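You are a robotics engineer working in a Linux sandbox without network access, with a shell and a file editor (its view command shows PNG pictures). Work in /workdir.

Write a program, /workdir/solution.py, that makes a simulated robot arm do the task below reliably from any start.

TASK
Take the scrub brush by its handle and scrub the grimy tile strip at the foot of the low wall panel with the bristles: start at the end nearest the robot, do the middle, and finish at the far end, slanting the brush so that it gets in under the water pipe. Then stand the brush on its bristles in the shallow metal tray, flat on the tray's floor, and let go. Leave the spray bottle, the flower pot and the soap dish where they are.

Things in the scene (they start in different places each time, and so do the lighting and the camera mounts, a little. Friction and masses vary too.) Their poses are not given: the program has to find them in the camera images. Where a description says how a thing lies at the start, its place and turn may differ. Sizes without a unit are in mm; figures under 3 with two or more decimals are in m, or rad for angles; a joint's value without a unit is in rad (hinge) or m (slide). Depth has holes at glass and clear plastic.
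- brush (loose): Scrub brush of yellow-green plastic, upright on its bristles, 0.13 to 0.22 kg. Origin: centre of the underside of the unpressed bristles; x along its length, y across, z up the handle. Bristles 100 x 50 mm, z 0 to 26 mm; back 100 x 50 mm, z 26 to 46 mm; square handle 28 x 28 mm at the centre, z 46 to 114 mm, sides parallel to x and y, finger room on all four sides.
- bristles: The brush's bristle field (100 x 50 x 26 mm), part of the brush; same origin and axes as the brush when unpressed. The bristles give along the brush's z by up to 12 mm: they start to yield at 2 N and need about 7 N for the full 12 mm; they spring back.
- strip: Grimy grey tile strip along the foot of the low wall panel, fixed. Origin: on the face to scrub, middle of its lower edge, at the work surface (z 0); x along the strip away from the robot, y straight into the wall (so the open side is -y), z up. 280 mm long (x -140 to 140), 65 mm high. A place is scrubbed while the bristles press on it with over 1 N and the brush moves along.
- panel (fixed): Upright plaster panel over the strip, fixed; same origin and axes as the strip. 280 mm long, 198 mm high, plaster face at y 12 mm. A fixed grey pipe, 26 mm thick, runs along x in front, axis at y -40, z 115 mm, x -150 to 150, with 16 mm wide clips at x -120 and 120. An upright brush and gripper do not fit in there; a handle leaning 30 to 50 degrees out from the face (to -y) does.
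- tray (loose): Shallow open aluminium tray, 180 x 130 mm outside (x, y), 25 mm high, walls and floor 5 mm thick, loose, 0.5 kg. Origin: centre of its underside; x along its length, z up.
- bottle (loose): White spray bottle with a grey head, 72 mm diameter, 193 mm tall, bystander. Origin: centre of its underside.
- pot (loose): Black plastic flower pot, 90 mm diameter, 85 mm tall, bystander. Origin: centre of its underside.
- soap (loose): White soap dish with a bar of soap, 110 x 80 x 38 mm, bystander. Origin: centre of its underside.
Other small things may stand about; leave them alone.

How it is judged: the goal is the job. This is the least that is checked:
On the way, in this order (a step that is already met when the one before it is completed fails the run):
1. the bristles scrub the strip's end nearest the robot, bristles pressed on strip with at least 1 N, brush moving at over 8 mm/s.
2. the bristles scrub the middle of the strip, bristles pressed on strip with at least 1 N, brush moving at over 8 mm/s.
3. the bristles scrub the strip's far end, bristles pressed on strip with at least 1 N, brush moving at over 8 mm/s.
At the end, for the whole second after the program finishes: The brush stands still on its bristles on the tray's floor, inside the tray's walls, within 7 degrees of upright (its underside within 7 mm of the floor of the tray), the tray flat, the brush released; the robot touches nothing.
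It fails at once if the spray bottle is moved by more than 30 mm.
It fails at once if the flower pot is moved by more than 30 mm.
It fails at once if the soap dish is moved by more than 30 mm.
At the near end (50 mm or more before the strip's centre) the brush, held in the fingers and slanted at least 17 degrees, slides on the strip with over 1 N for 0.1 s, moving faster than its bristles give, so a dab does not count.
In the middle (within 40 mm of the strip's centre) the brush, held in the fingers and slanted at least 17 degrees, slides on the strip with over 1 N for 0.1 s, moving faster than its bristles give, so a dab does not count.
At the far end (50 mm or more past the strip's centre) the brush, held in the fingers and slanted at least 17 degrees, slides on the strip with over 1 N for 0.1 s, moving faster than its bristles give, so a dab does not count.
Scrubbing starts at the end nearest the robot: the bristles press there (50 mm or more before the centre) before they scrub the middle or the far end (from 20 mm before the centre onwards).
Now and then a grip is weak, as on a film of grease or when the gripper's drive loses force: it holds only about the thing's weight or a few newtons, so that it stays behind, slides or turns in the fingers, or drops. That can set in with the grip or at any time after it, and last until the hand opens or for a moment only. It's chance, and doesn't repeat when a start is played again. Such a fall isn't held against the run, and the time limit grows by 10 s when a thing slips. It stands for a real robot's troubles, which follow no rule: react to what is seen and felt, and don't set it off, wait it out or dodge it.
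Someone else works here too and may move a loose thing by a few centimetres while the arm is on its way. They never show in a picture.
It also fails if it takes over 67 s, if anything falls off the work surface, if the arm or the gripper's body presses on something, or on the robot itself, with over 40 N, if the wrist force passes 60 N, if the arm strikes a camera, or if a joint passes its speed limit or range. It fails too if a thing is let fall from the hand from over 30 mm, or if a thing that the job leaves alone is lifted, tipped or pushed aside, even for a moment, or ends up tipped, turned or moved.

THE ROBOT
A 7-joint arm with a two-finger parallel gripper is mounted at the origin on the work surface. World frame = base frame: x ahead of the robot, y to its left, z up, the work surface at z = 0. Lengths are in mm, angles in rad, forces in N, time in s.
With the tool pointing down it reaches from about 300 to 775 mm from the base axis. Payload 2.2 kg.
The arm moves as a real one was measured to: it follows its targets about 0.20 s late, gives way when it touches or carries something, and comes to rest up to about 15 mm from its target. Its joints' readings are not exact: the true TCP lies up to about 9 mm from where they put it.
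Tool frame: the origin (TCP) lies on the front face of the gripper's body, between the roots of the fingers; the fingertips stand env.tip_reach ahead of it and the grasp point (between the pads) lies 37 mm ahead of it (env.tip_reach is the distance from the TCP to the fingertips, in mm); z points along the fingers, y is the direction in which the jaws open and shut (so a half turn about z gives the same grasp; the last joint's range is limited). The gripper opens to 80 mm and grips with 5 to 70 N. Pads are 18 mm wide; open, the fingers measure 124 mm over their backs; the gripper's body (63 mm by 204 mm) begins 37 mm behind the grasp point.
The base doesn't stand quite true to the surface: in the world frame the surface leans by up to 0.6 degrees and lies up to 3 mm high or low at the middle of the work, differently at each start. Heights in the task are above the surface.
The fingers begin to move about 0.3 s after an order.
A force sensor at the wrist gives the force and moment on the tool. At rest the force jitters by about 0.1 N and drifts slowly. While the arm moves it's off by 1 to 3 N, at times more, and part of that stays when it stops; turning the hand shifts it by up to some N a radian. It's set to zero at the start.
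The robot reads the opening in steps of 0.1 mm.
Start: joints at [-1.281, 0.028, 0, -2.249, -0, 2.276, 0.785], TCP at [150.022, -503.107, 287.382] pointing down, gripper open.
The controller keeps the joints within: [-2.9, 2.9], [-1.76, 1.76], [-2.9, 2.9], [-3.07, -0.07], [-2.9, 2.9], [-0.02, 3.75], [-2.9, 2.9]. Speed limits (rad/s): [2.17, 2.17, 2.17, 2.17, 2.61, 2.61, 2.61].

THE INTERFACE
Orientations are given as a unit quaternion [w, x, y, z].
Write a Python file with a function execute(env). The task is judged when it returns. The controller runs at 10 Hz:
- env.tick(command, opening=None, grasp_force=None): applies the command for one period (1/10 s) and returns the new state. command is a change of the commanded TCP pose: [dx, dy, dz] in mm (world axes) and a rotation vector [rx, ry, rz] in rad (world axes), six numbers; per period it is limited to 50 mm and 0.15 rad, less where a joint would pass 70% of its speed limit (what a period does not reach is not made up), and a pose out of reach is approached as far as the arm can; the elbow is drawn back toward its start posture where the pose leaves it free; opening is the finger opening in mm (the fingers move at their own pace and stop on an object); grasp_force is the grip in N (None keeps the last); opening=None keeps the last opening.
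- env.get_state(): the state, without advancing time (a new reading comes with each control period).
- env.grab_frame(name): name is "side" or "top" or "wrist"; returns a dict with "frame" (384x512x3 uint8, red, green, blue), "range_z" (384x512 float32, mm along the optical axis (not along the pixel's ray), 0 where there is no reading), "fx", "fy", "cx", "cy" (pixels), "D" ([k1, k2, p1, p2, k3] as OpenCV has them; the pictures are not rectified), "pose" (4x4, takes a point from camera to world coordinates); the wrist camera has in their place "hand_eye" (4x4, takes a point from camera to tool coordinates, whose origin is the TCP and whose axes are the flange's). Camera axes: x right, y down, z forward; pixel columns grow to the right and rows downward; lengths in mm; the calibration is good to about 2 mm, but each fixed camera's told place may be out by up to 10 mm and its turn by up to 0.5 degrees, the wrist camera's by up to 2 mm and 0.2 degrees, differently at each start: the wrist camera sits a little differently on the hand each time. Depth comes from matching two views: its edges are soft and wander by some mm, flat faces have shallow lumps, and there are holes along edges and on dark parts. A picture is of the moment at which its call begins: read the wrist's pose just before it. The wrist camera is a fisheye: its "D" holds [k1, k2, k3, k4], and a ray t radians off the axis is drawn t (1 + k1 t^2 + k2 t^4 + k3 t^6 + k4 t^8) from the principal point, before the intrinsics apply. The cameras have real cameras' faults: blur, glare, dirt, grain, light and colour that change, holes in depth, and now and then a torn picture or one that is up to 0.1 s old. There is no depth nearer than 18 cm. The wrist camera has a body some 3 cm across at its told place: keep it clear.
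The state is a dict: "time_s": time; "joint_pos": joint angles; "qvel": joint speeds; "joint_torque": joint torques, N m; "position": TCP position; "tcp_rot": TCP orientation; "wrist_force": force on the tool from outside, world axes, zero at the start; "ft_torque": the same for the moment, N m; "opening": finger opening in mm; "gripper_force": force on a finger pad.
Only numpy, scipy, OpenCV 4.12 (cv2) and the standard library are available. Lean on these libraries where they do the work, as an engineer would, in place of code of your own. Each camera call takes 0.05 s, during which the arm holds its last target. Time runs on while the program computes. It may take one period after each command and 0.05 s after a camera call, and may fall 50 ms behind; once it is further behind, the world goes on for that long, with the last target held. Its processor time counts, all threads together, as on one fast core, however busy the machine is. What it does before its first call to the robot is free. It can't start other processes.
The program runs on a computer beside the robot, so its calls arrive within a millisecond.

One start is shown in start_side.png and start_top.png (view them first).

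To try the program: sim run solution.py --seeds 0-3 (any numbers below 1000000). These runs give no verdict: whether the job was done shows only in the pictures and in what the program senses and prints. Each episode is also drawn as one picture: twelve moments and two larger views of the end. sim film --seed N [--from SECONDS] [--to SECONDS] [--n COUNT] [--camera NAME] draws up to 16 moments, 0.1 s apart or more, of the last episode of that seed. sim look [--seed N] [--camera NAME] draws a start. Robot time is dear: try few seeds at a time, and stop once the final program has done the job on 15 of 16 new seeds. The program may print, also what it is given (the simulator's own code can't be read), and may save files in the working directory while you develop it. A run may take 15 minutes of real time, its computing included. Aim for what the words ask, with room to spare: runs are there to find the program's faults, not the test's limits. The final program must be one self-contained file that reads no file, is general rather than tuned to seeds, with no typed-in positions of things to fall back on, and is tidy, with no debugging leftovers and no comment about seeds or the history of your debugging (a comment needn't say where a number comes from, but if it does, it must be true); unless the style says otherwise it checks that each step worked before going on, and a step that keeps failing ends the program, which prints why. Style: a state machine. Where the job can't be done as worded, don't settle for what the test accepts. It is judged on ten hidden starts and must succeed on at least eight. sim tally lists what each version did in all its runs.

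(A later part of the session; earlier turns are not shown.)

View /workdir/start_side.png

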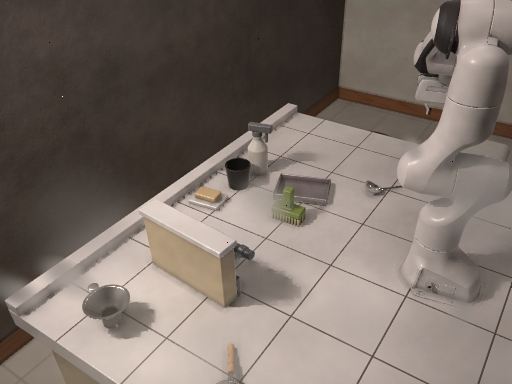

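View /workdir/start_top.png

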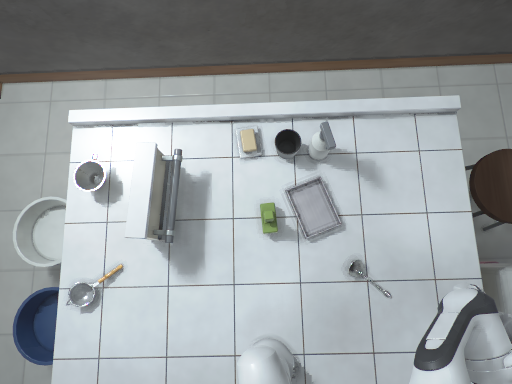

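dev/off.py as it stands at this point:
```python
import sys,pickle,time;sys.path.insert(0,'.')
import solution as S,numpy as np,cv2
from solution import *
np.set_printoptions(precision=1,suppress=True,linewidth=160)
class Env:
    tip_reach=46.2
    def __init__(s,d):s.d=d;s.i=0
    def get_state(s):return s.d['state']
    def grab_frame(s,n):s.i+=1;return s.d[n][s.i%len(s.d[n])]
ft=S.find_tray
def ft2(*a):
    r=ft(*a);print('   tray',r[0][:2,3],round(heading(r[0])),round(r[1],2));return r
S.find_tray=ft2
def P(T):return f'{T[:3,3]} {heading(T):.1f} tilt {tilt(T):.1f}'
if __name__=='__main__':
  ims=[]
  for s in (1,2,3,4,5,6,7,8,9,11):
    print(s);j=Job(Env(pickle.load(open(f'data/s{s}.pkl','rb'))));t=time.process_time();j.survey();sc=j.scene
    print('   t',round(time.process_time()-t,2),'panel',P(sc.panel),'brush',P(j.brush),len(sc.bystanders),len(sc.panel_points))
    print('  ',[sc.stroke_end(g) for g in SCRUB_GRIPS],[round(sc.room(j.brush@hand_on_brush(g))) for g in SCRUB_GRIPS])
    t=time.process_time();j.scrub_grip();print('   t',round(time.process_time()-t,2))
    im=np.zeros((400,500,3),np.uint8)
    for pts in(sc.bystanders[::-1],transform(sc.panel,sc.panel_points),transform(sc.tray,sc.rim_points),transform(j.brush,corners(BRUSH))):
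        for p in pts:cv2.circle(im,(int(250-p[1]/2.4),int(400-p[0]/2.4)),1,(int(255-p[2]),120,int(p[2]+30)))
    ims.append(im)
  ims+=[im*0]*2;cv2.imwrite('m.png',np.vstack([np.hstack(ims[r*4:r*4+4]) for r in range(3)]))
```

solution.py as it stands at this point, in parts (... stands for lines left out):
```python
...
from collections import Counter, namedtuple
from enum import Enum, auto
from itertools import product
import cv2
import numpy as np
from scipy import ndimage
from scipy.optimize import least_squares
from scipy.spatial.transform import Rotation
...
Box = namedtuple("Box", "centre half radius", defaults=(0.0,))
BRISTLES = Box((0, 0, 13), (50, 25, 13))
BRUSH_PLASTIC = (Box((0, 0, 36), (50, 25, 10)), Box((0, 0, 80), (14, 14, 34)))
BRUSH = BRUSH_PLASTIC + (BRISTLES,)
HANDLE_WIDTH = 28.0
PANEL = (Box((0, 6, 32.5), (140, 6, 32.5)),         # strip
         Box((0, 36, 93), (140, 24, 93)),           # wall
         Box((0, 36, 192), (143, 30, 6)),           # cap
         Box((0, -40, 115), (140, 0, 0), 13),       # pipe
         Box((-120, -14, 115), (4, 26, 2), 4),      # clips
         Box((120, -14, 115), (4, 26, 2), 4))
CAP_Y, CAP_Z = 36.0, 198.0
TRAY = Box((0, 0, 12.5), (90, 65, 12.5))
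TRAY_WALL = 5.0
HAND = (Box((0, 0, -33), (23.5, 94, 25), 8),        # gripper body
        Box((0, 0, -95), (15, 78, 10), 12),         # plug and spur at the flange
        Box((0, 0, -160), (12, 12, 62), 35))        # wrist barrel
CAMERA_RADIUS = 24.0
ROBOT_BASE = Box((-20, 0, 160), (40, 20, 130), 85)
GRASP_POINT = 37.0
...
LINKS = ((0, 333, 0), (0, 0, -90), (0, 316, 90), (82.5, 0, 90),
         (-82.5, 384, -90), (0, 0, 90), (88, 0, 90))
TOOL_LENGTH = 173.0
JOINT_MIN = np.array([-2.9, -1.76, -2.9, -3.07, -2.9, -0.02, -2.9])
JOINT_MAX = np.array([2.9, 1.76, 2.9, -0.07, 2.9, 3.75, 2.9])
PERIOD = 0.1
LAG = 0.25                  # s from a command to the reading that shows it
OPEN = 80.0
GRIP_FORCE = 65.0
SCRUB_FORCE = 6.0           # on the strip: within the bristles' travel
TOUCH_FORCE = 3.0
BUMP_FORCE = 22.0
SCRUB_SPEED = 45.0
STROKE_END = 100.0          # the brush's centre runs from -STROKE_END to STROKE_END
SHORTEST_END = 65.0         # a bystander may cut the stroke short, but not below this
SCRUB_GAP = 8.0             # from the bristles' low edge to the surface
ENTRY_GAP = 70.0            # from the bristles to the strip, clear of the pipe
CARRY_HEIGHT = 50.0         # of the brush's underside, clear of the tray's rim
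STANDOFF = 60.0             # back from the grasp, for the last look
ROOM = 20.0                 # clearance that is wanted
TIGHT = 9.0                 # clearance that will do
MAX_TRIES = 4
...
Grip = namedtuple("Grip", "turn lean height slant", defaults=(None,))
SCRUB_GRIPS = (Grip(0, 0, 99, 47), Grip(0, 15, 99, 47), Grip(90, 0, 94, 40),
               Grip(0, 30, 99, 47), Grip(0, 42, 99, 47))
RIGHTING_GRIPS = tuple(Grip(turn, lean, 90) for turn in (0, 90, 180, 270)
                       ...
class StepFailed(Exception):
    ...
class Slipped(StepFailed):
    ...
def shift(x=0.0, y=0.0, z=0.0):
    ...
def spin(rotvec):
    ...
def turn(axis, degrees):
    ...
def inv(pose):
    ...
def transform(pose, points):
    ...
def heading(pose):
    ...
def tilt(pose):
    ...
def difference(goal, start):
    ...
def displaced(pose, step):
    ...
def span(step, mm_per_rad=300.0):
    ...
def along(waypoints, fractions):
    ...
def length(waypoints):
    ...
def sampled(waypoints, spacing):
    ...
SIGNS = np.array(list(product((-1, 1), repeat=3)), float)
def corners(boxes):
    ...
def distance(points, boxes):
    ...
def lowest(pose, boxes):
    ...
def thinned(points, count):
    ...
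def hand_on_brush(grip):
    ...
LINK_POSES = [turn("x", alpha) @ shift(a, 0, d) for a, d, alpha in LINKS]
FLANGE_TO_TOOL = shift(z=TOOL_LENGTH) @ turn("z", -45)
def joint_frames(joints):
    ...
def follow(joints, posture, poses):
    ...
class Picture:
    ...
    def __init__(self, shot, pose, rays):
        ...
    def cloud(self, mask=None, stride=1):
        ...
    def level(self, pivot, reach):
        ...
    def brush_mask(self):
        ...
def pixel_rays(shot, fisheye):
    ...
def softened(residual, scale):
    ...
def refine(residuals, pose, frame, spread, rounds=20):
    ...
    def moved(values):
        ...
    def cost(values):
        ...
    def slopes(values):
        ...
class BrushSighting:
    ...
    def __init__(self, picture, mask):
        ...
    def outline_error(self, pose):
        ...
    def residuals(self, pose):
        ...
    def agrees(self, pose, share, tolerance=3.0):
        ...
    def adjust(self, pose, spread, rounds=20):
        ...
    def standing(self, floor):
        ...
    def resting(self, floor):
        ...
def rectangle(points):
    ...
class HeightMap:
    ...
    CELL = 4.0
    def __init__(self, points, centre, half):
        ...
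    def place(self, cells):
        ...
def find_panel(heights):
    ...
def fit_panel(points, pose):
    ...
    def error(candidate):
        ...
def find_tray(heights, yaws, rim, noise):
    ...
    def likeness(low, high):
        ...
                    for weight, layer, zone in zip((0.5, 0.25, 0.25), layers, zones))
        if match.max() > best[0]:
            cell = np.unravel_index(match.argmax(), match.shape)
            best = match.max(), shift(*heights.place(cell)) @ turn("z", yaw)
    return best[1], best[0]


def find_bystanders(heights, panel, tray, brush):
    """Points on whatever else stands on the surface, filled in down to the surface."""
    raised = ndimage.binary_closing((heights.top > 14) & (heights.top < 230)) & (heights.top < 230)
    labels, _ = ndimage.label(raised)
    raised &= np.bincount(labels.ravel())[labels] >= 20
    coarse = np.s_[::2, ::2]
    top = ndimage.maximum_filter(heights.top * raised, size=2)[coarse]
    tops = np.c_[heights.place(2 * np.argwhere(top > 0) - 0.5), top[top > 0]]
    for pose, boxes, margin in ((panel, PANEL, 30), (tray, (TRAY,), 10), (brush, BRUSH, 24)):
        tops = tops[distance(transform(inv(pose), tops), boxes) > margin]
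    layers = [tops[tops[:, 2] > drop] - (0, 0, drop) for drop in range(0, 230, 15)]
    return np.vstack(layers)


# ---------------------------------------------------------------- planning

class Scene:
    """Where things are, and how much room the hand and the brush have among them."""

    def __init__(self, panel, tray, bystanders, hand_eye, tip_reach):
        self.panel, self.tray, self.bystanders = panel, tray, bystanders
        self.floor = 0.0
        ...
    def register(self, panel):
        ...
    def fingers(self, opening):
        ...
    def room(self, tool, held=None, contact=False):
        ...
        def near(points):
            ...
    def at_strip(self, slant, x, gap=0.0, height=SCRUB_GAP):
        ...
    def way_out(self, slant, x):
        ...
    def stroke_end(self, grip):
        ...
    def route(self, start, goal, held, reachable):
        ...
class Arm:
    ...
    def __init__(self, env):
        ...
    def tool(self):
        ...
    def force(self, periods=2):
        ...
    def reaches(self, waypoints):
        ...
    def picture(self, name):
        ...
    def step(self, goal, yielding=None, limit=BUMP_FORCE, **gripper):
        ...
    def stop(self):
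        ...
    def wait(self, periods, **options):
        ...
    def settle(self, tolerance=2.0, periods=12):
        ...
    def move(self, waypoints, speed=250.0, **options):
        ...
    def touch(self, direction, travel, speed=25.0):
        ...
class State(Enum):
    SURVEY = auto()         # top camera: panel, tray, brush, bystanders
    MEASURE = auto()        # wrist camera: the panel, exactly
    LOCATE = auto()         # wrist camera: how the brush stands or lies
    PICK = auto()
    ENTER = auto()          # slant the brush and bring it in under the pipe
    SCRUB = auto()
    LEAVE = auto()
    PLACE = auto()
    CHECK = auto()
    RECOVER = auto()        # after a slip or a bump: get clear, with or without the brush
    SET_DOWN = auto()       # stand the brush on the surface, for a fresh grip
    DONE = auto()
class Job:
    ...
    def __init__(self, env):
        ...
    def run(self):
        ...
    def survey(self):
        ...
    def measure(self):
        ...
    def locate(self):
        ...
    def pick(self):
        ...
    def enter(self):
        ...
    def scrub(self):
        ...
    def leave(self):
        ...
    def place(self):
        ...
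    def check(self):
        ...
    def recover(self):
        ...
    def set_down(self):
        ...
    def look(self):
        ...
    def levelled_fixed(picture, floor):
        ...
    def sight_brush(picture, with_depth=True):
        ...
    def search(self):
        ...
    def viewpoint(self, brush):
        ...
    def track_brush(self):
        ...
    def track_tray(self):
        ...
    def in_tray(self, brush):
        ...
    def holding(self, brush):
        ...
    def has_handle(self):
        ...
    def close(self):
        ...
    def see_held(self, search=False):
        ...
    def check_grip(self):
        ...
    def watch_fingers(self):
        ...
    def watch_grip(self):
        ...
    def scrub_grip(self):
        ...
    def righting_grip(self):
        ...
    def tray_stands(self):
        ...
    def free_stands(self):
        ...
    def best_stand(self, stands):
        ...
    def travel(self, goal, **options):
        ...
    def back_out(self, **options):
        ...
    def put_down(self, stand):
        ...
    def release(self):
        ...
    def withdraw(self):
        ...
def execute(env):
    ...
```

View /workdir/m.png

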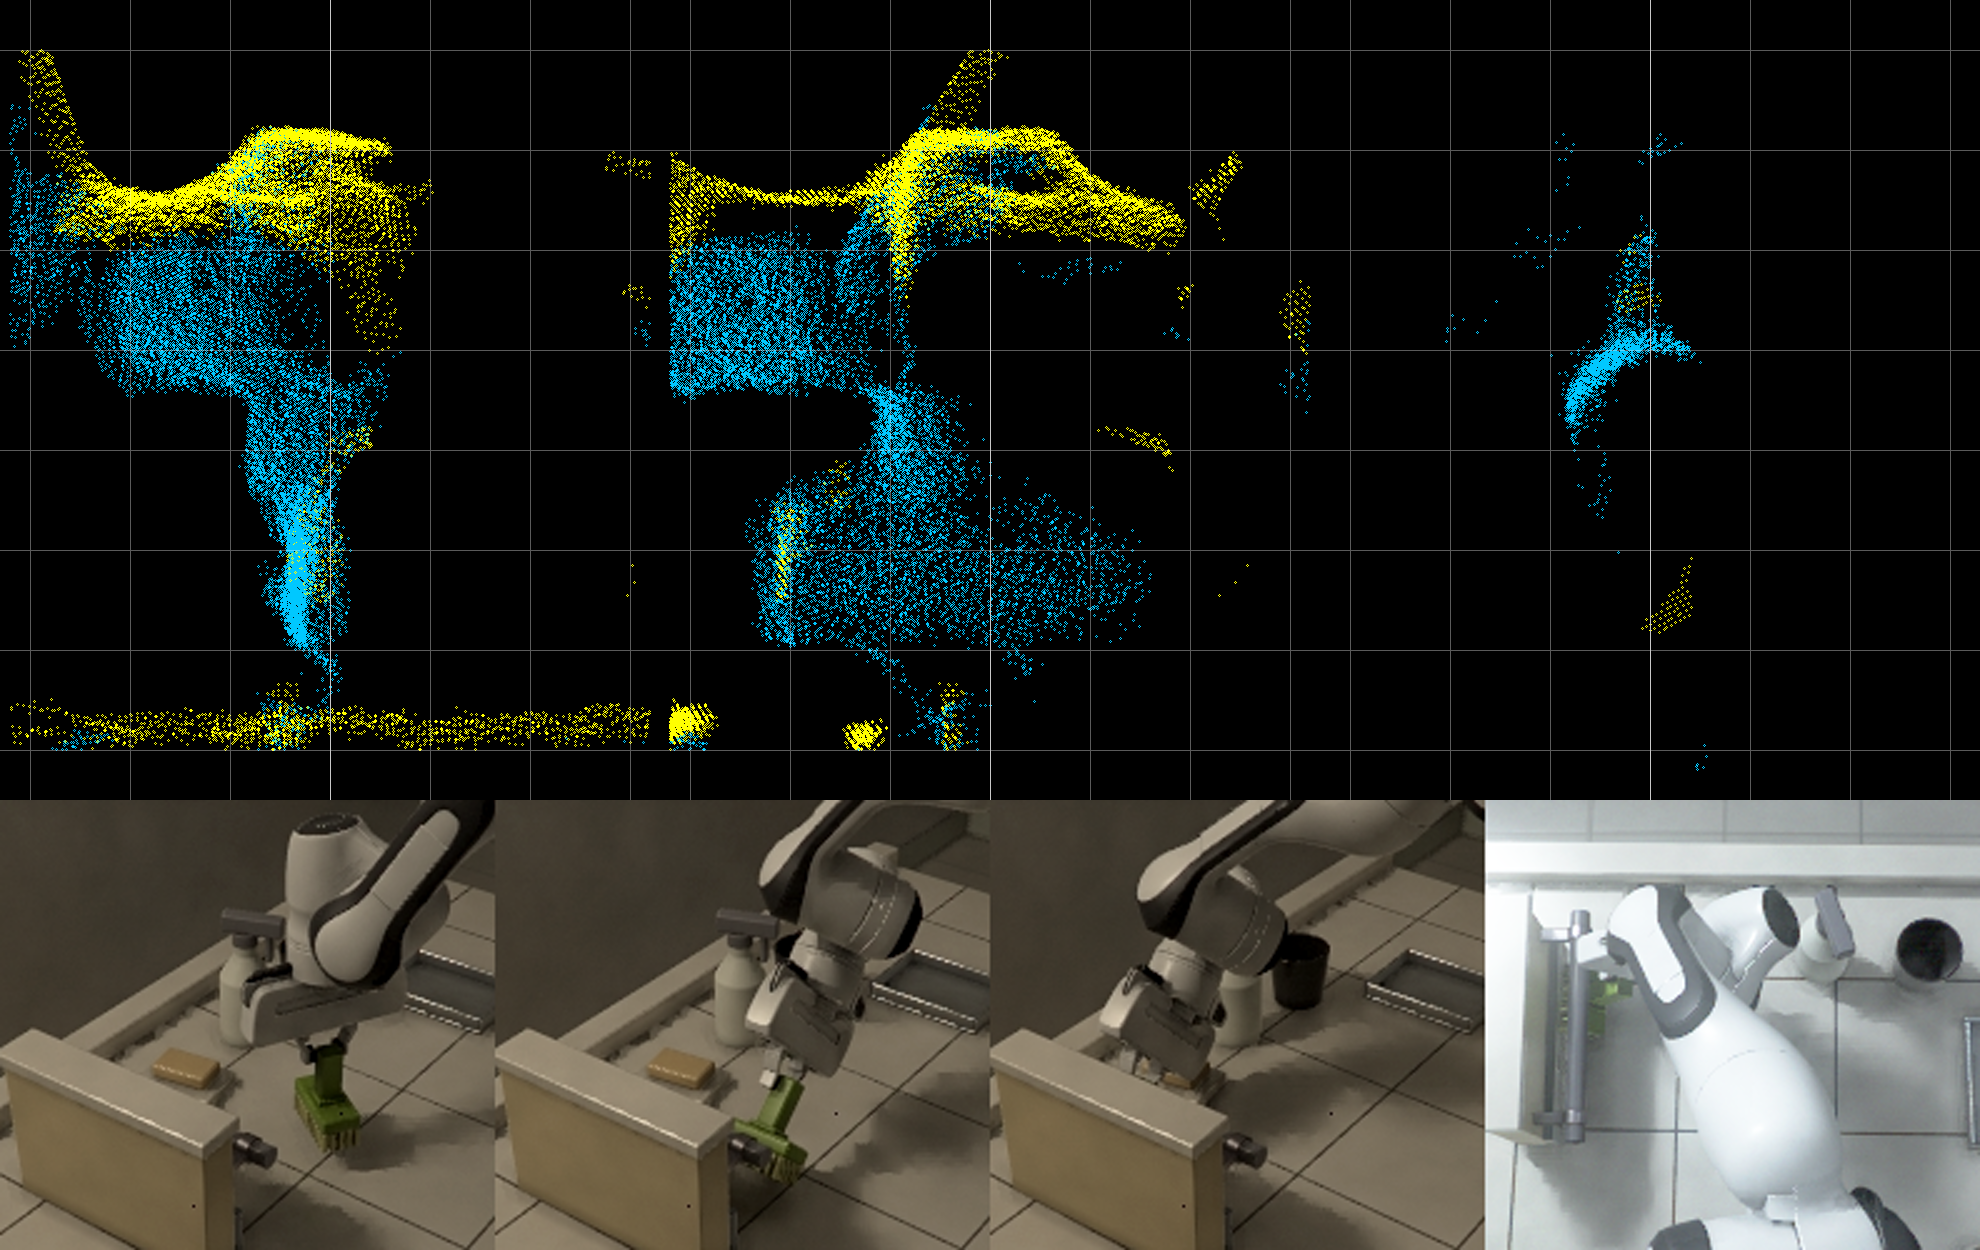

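```bash
cd /workdir; python3 - <<'E'
s=open('solution.py').read()
old=s[s.index('def find_bystanders'):s.index('# ---------------------------------------------------------------- planning')]
new='''def find_bystanders(heights, panel, tray, brush):
    """Points on whatever else stands on the surface, filled in down to the surface."""
    raised = (heights.top > 14) & (heights.top < 230)
    cells = np.argwhere(raised)
    places = np.c_[heights.place(cells), np.zeros(len(cells))]
    for pose, (centre, half) in ((panel, ((0, 20), (190, 95))), (tray, ((0, 0), (100, 75))),
                                 (brush, ((0, 0), (66, 41)))):
        within = (np.abs(transform(inv(pose), places)[:, :2] - centre) < half).all(axis=1)
        raised[tuple(cells[within].T)] = False
    labels, _ = ndimage.label(ndimage.binary_closing(raised))
    raised &= (labels > 0) & (np.bincount(labels.ravel())[labels] >= 30)
    top = ndimage.maximum_filter(heights.top * raised, size=2)[::2, ::2]
    tops = np.c_[heights.place(2 * np.argwhere(top > 0) - 0.5), top[top > 0]]
    return np.vstack([tops[tops[:, 2] > drop] - (0, 0, drop) for drop in range(0, 230, 15)])


'''
open('solution.py','w').write(s.replace(old,new))
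E
wc -l solution.py; sed -i 's/t=time.process_time();j.scrub_grip();/t=time.process_time()\n    try:j.scrub_grip()\n    except StepFailed as e:print(e)\n    /; s/\[sc.stroke_end(g) for/[int(sc.stroke_end(g) or 0) for/' dev/off.py
export OMP_NUM_THREADS=1 OPENBLAS_NUM_THREADS=1; python3 dev/off.py
```

View /workdir/m.png

```text
1125 solution.py
1
   tray [ 386. -294.] -2 0.91
   t 0.8 panel [588.5 366.3   0. ] 7.6 tilt 0.0 brush [469.4 -90.5  -1.5] -11.9 tilt 0.0 4435 1409
   [70, 70, 100, 100, 70] [40, 40, 40, 40, 40]
         Grip(turn=90, lean=0, height=94, slant=40), stroke to 100 mm
   t 0.13
2
   tray [ 486. -302.] -18 0.91
   t 0.82 panel [476.2 345.5   0. ] -7.2 tilt 0.0 brush [443.1 128.3  -1.8] -11.9 tilt 0.0 4626 1409
   [100, 100, 100, 100, 70] [40, 40, 40, 40, 40]
         Grip(turn=0, lean=0, height=99, slant=47), stroke to 100 mm
   t 0.06
3
   tray [ 534. -362.] -2 0.91
   t 0.75 panel [581.7 261.3   0. ] 1.9 tilt 0.0 brush [485.4  38.3  -1.2] -28.3 tilt 0.0 4870 1409
   [0, 0, 100, 65, 70] [40, 40, 40, 40, 40]
         Grip(turn=90, lean=0, height=94, slant=40), stroke to 100 mm
   t 0.1
4
   tray [ 522. -266.] -2 0.86
   t 0.84 panel [547.7 299.6   0. ] -8.4 tilt 0.0 brush [492.6 -10.3  -1.6] -17.5 tilt 0.0 4680 1409
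   [70, 75, 70, 100, 70] [40, 40, 40, 40, 40]
         Grip(turn=0, lean=0, height=99, slant=47), stroke to 70 mm
   t 0.22
5
   tray [ 390. -274.] -10 0.9
   t 0.82 panel [616.1 270.2   0. ] -4.2 tilt 0.0 brush [ 494.7 -133.6   -2.5] -36.6 tilt 0.0 4642 1409
   [0, 65, 100, 70, 70] [40, 40, 40, 40, 40]
         Grip(turn=90, lean=0, height=94, slant=40), stroke to 100 mm
   t 0.12
6
   tray [ 458. -210.] 14 0.91
   t 0.8 panel [517.2 298.4   0. ] -2.0 tilt 0.0 brush [490.   -5.2  -0.8] -2.7 tilt 0.0 4518 1409
   [100, 100, 100, 100, 70] [40, 40, 40, 40, 40]
         Grip(turn=0, lean=0, height=99, slant=47), stroke to 100 mm
   t 0.05
7
   tray [ 570. -190.] -10 0.91
   t 0.82 panel [588.1 271.8   0. ] -4.5 tilt 0.0 brush [528.1 120.2  -0.2] 34.2 tilt 0.0 4608 1409
   [70, 80, 100, 90, 70] [26, 33, 28, 36, 39]
         Grip(turn=90, lean=0, height=94, slant=40), stroke to 100 mm
   t 0.18
8
   tray [ 366. -310.] -10 0.93
   t 0.8 panel [422.9 290.4   0. ] 4.5 tilt 0.0 brush [ 457.8 -106.    -1.8] -25.4 tilt 0.0 4566 1409
   [100, 100, 100, 100, 70] [40, 40, 40, 40, 40]
         Grip(turn=0, lean=0, height=99, slant=47), stroke to 100 mm
   t 0.06
9
   tray [ 486. -194.] -18 0.85
   t 0.79 panel [555.8 286.9   0. ] 4.7 tilt 0.0 brush [536.1  70.1  -1.7] 36.1 tilt 0.0 4467 1409
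   [0, 0, 0, 0, 70] [40, 40, 40, 40, 40]
         Grip(turn=0, lean=42, height=99, slant=47), stroke to 70 mm
   t 0.12
11
   tray [ 590. -250.] -2 0.89
   t 0.74 panel [559.4 253.4   0. ] -7.9 tilt 0.0 brush [511.9  83.8  -1.3] -2.2 tilt 0.0 4602 1409
   [0, 0, 0, 70, 70] [31, 30, 40, 26, 25]
no grip lets the brush reach the strip's far end past the things around it
   t 0.17
```

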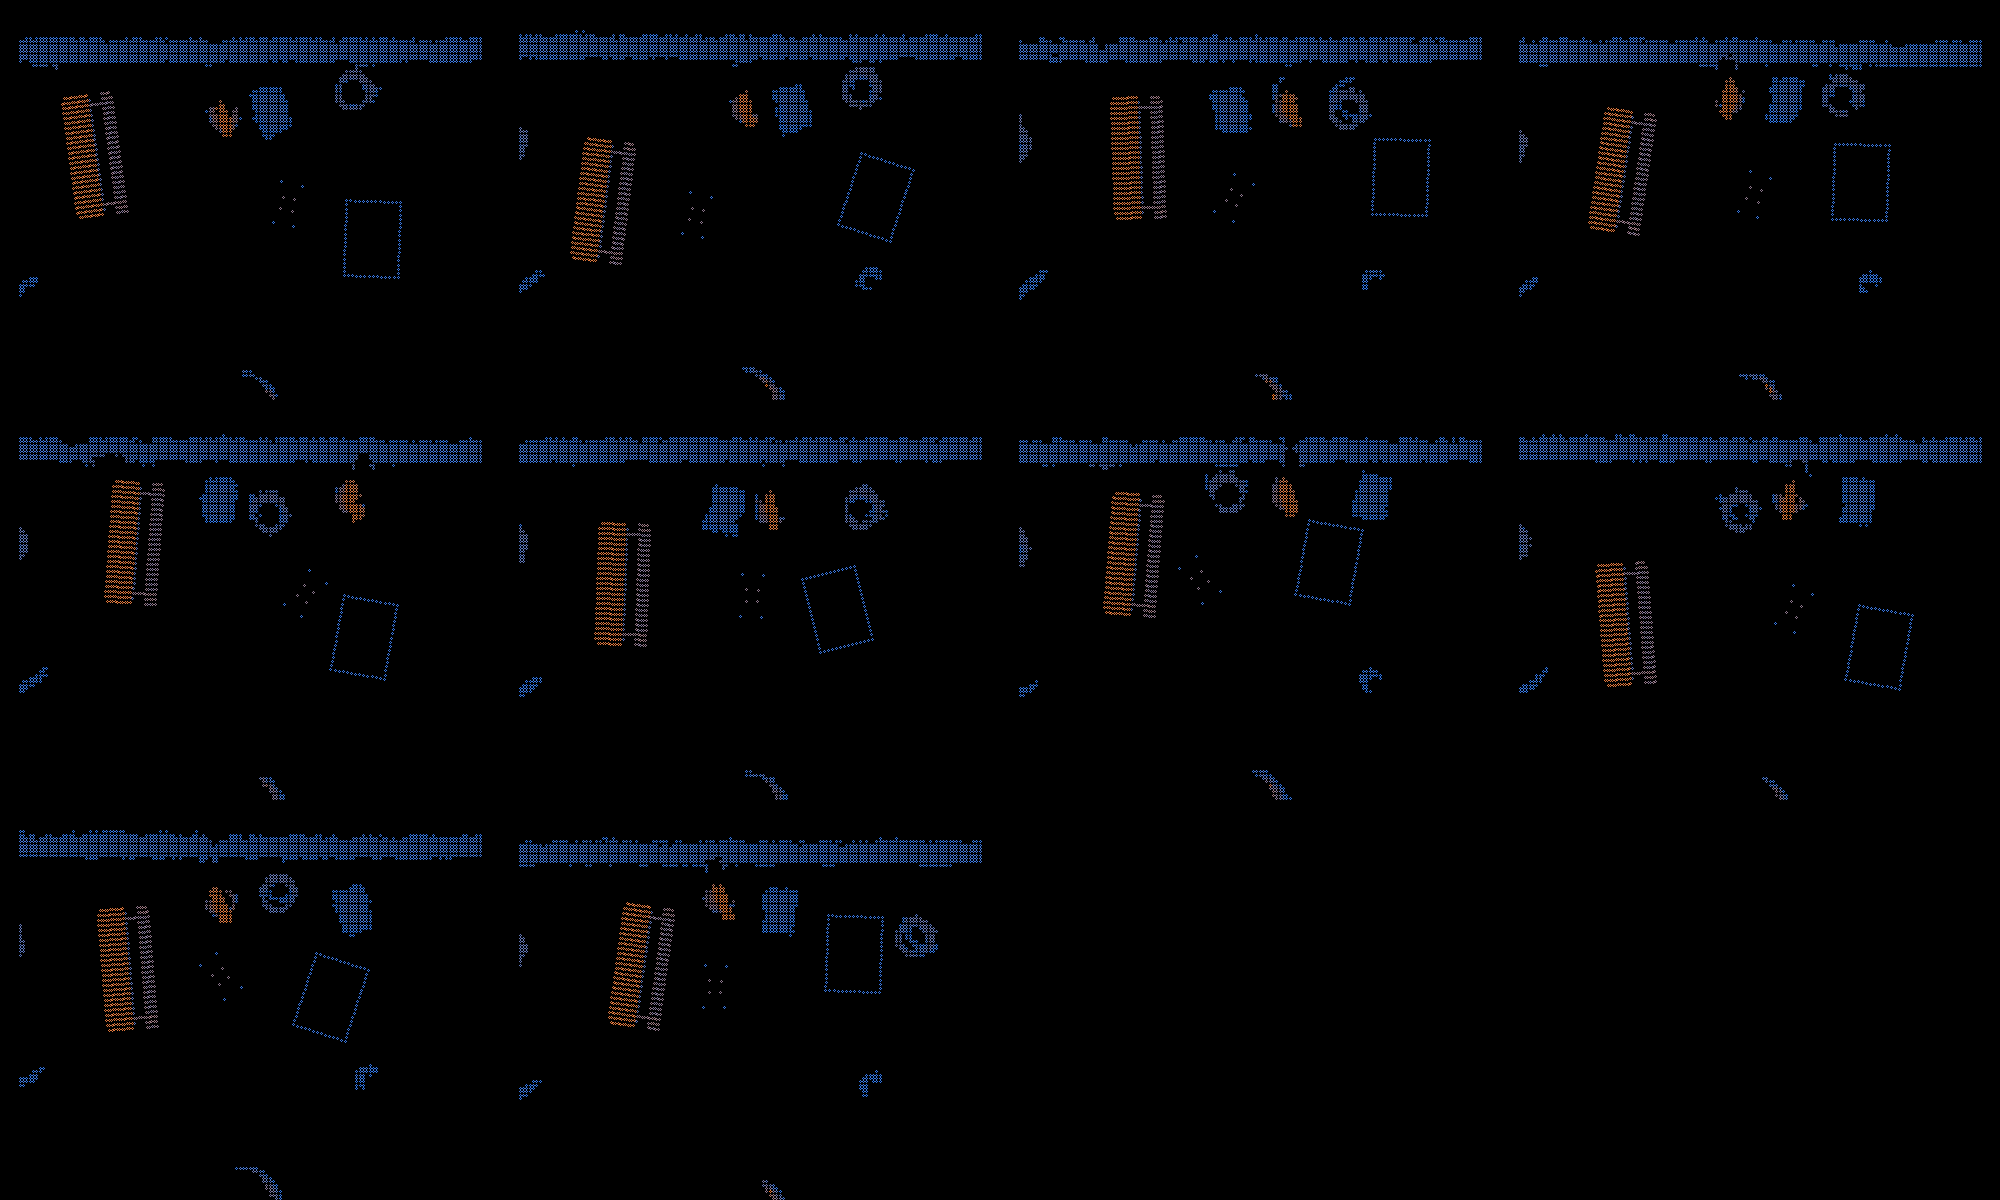

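```bash
cd /workdir; cat > dev/grips.py <<'E'
import sys;sys.path.insert(0,'dev')
from off import *
S.find_tray=ft
J=[]
for s in (1,2,3,4,5,6,7,8,9,11):
    j=Job(Env(pickle.load(open(f'data/s{s}.pkl','rb'))));j.survey();J.append(j)
    b=j.scene.bystanders;b=b[(b[:,2]>170)&(b[:,0]>300)];print(s,transform(inv(j.scene.panel),b).mean(0))
    j.q=follow(j.arm.posture,j.arm.posture,sampled([j.arm.tool,j.scene.panel@shift(-75,-190,335)@turn('x',180)],30))
G=[Grip(0,l,99,47) for l in(0,15,25,33,42)]+[Grip(90,l,94,s) for s,l in((40,0),(43,-12),(43,-18),(43,-24),(38,-18))]+[Grip(270,l,94,s) for s,l in((43,20),(43,30),(43,38))]
for g in G:
    out=[]
    for j in J:
        sc=j.scene;h=hand_on_brush(g);e=sc.stroke_end(g)
        room=[sc.room(sc.at_strip(g.slant,x,o)@h,inv(h),True) for x in(70,95) for o in(-4,14)]
        t0=joint_frames(j.q)[-1]@FLANGE_TO_TOOL
        way=[t0,j.brush@h]+[sc.at_strip(g.slant,x,gap)@h for x,gap in((-100,70),(-100,0),(e or 70,0))]
        q=follow(j.q,j.arm.posture,sampled(way,50))
        out.append(f"{min(room[:2]):3.0f}/{min(room[2:]):3.0f}{' ' if q is not None else 'X'}")
    print(f'{str(tuple(g)):20}',' '.join(out), q if q is not None else '')
E
export OMP_NUM_THREADS=1 OPENBLAS_NUM_THREADS=1; python3 dev/grips.py
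```

```text
1 [  41.  -312.8  185.7]
2 [ 259.5 -306.7  185. ]
3 [ 104.  -362.7  185.5]
4 [ 205.8 -220.3  185.2]
5 [ 136.9 -507.1  183.6]
6 [ 186.4 -344.1  185. ]
7 [ 161.8 -351.4  183. ]
8 [ 259.8 -404.8  184.8]
9 [ 130.  -228.5  184.5]
11 [ 177.9 -166.9  186. ]
(0, 0, 99, 47)        16/ 18   40/ 40    6/  4   17/  4    4/  4   40/ 30   18/ -7   40/ 40  -23/-34  -20/-22  [-0.5  0.7  0.7 -2.   0.8  2.6  0.3]
(0, 15, 99, 47)       16/ 17   39/ 39X   7/  6   28/  8    8/  4   39/ 39   31/  6   39/ 39X  -1/-10   -5/-23  [-0.9  1.1  1.  -2.2 -0.2  3.1  1. ]
(0, 25, 99, 47)       25/ 18   33/ 33X   8/  6X  33/ 19X  11/  2X  33/ 33X  33/ 15X  33/ 33X   3/ -8   13/-11X 
(0, 33, 99, 47)       27/ 27X  27/ 27X  10/  6X  27/ 27X  14/  2X  27/ 27X  27/ 22X  27/ 27X   4/ -6X  27/  4X 
(0, 42, 99, 47)       20/ 20X  20/ 20X  13/  6X  20/ 20X  17/  2X  20/ 20X  20/ 20X  20/ 20X  10/  2   20/ 20X 
(90, 0, 94, 40)       34/ 34   34/ 34   34/ 34   15/  4   34/ 34   34/ 34   34/ 34   34/ 34   -1/ -7  -18/-22  [-0.4  0.7  0.6 -2.   0.7  2.6 -1.2]
(90, -12, 94, 43)     30/ 30   30/ 30   30/ 30   28/ 20   30/ 30   30/ 30   30/ 30   30/ 30   18/ 11  -11/-15  [-0.3  0.7  0.6 -2.   0.4  2.6 -0.9]
(90, -18, 94, 43)     26/ 26   26/ 26   26/ 26   26/ 26   26/ 26   26/ 26   26/ 26   26/ 26   26/ 25   -2/-12  [-0.3  0.6  0.5 -2.   0.3  2.6 -0.8]
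(90, -24, 94, 43)     16/ 16   16/ 16   16/ 16   16/ 16   16/ 16   16/ 16   16/ 16   16/ 16   16/ 16    3/ -5  [-0.2  0.6  0.4 -2.   0.2  2.6 -0.6]
(90, -18, 94, 38)     14/ 13   14/ 13   14/ 13   14/ 13   14/ 13   14/ 13   14/ 13   14/ 13   14/ 13    7/ -5  [-0.2  0.6  0.4 -2.   0.2  2.6 -0.7]
(270, 20, 94, 43)     24/ 24X  24/ 24X  24/ 24X  24/ 24X  24/ 24X  24/ 24X  24/ 24   24/ 24X  24/  5   -2/-10X 
(270, 30, 94, 43)     17/ 17X  17/ 17X  17/ 17X  17/ 17X  17/ 17X  17/ 17X  17/ 17X  17/ 17X  17/ 13X   9/ -0X 
(270, 38, 94, 43)     11/ 11X  11/ 11X  11/ 11X  11/ 11X  11/ 11X  11/ 11X  11/ 11X  11/ 11X  11/ 11X  11/  8X
```

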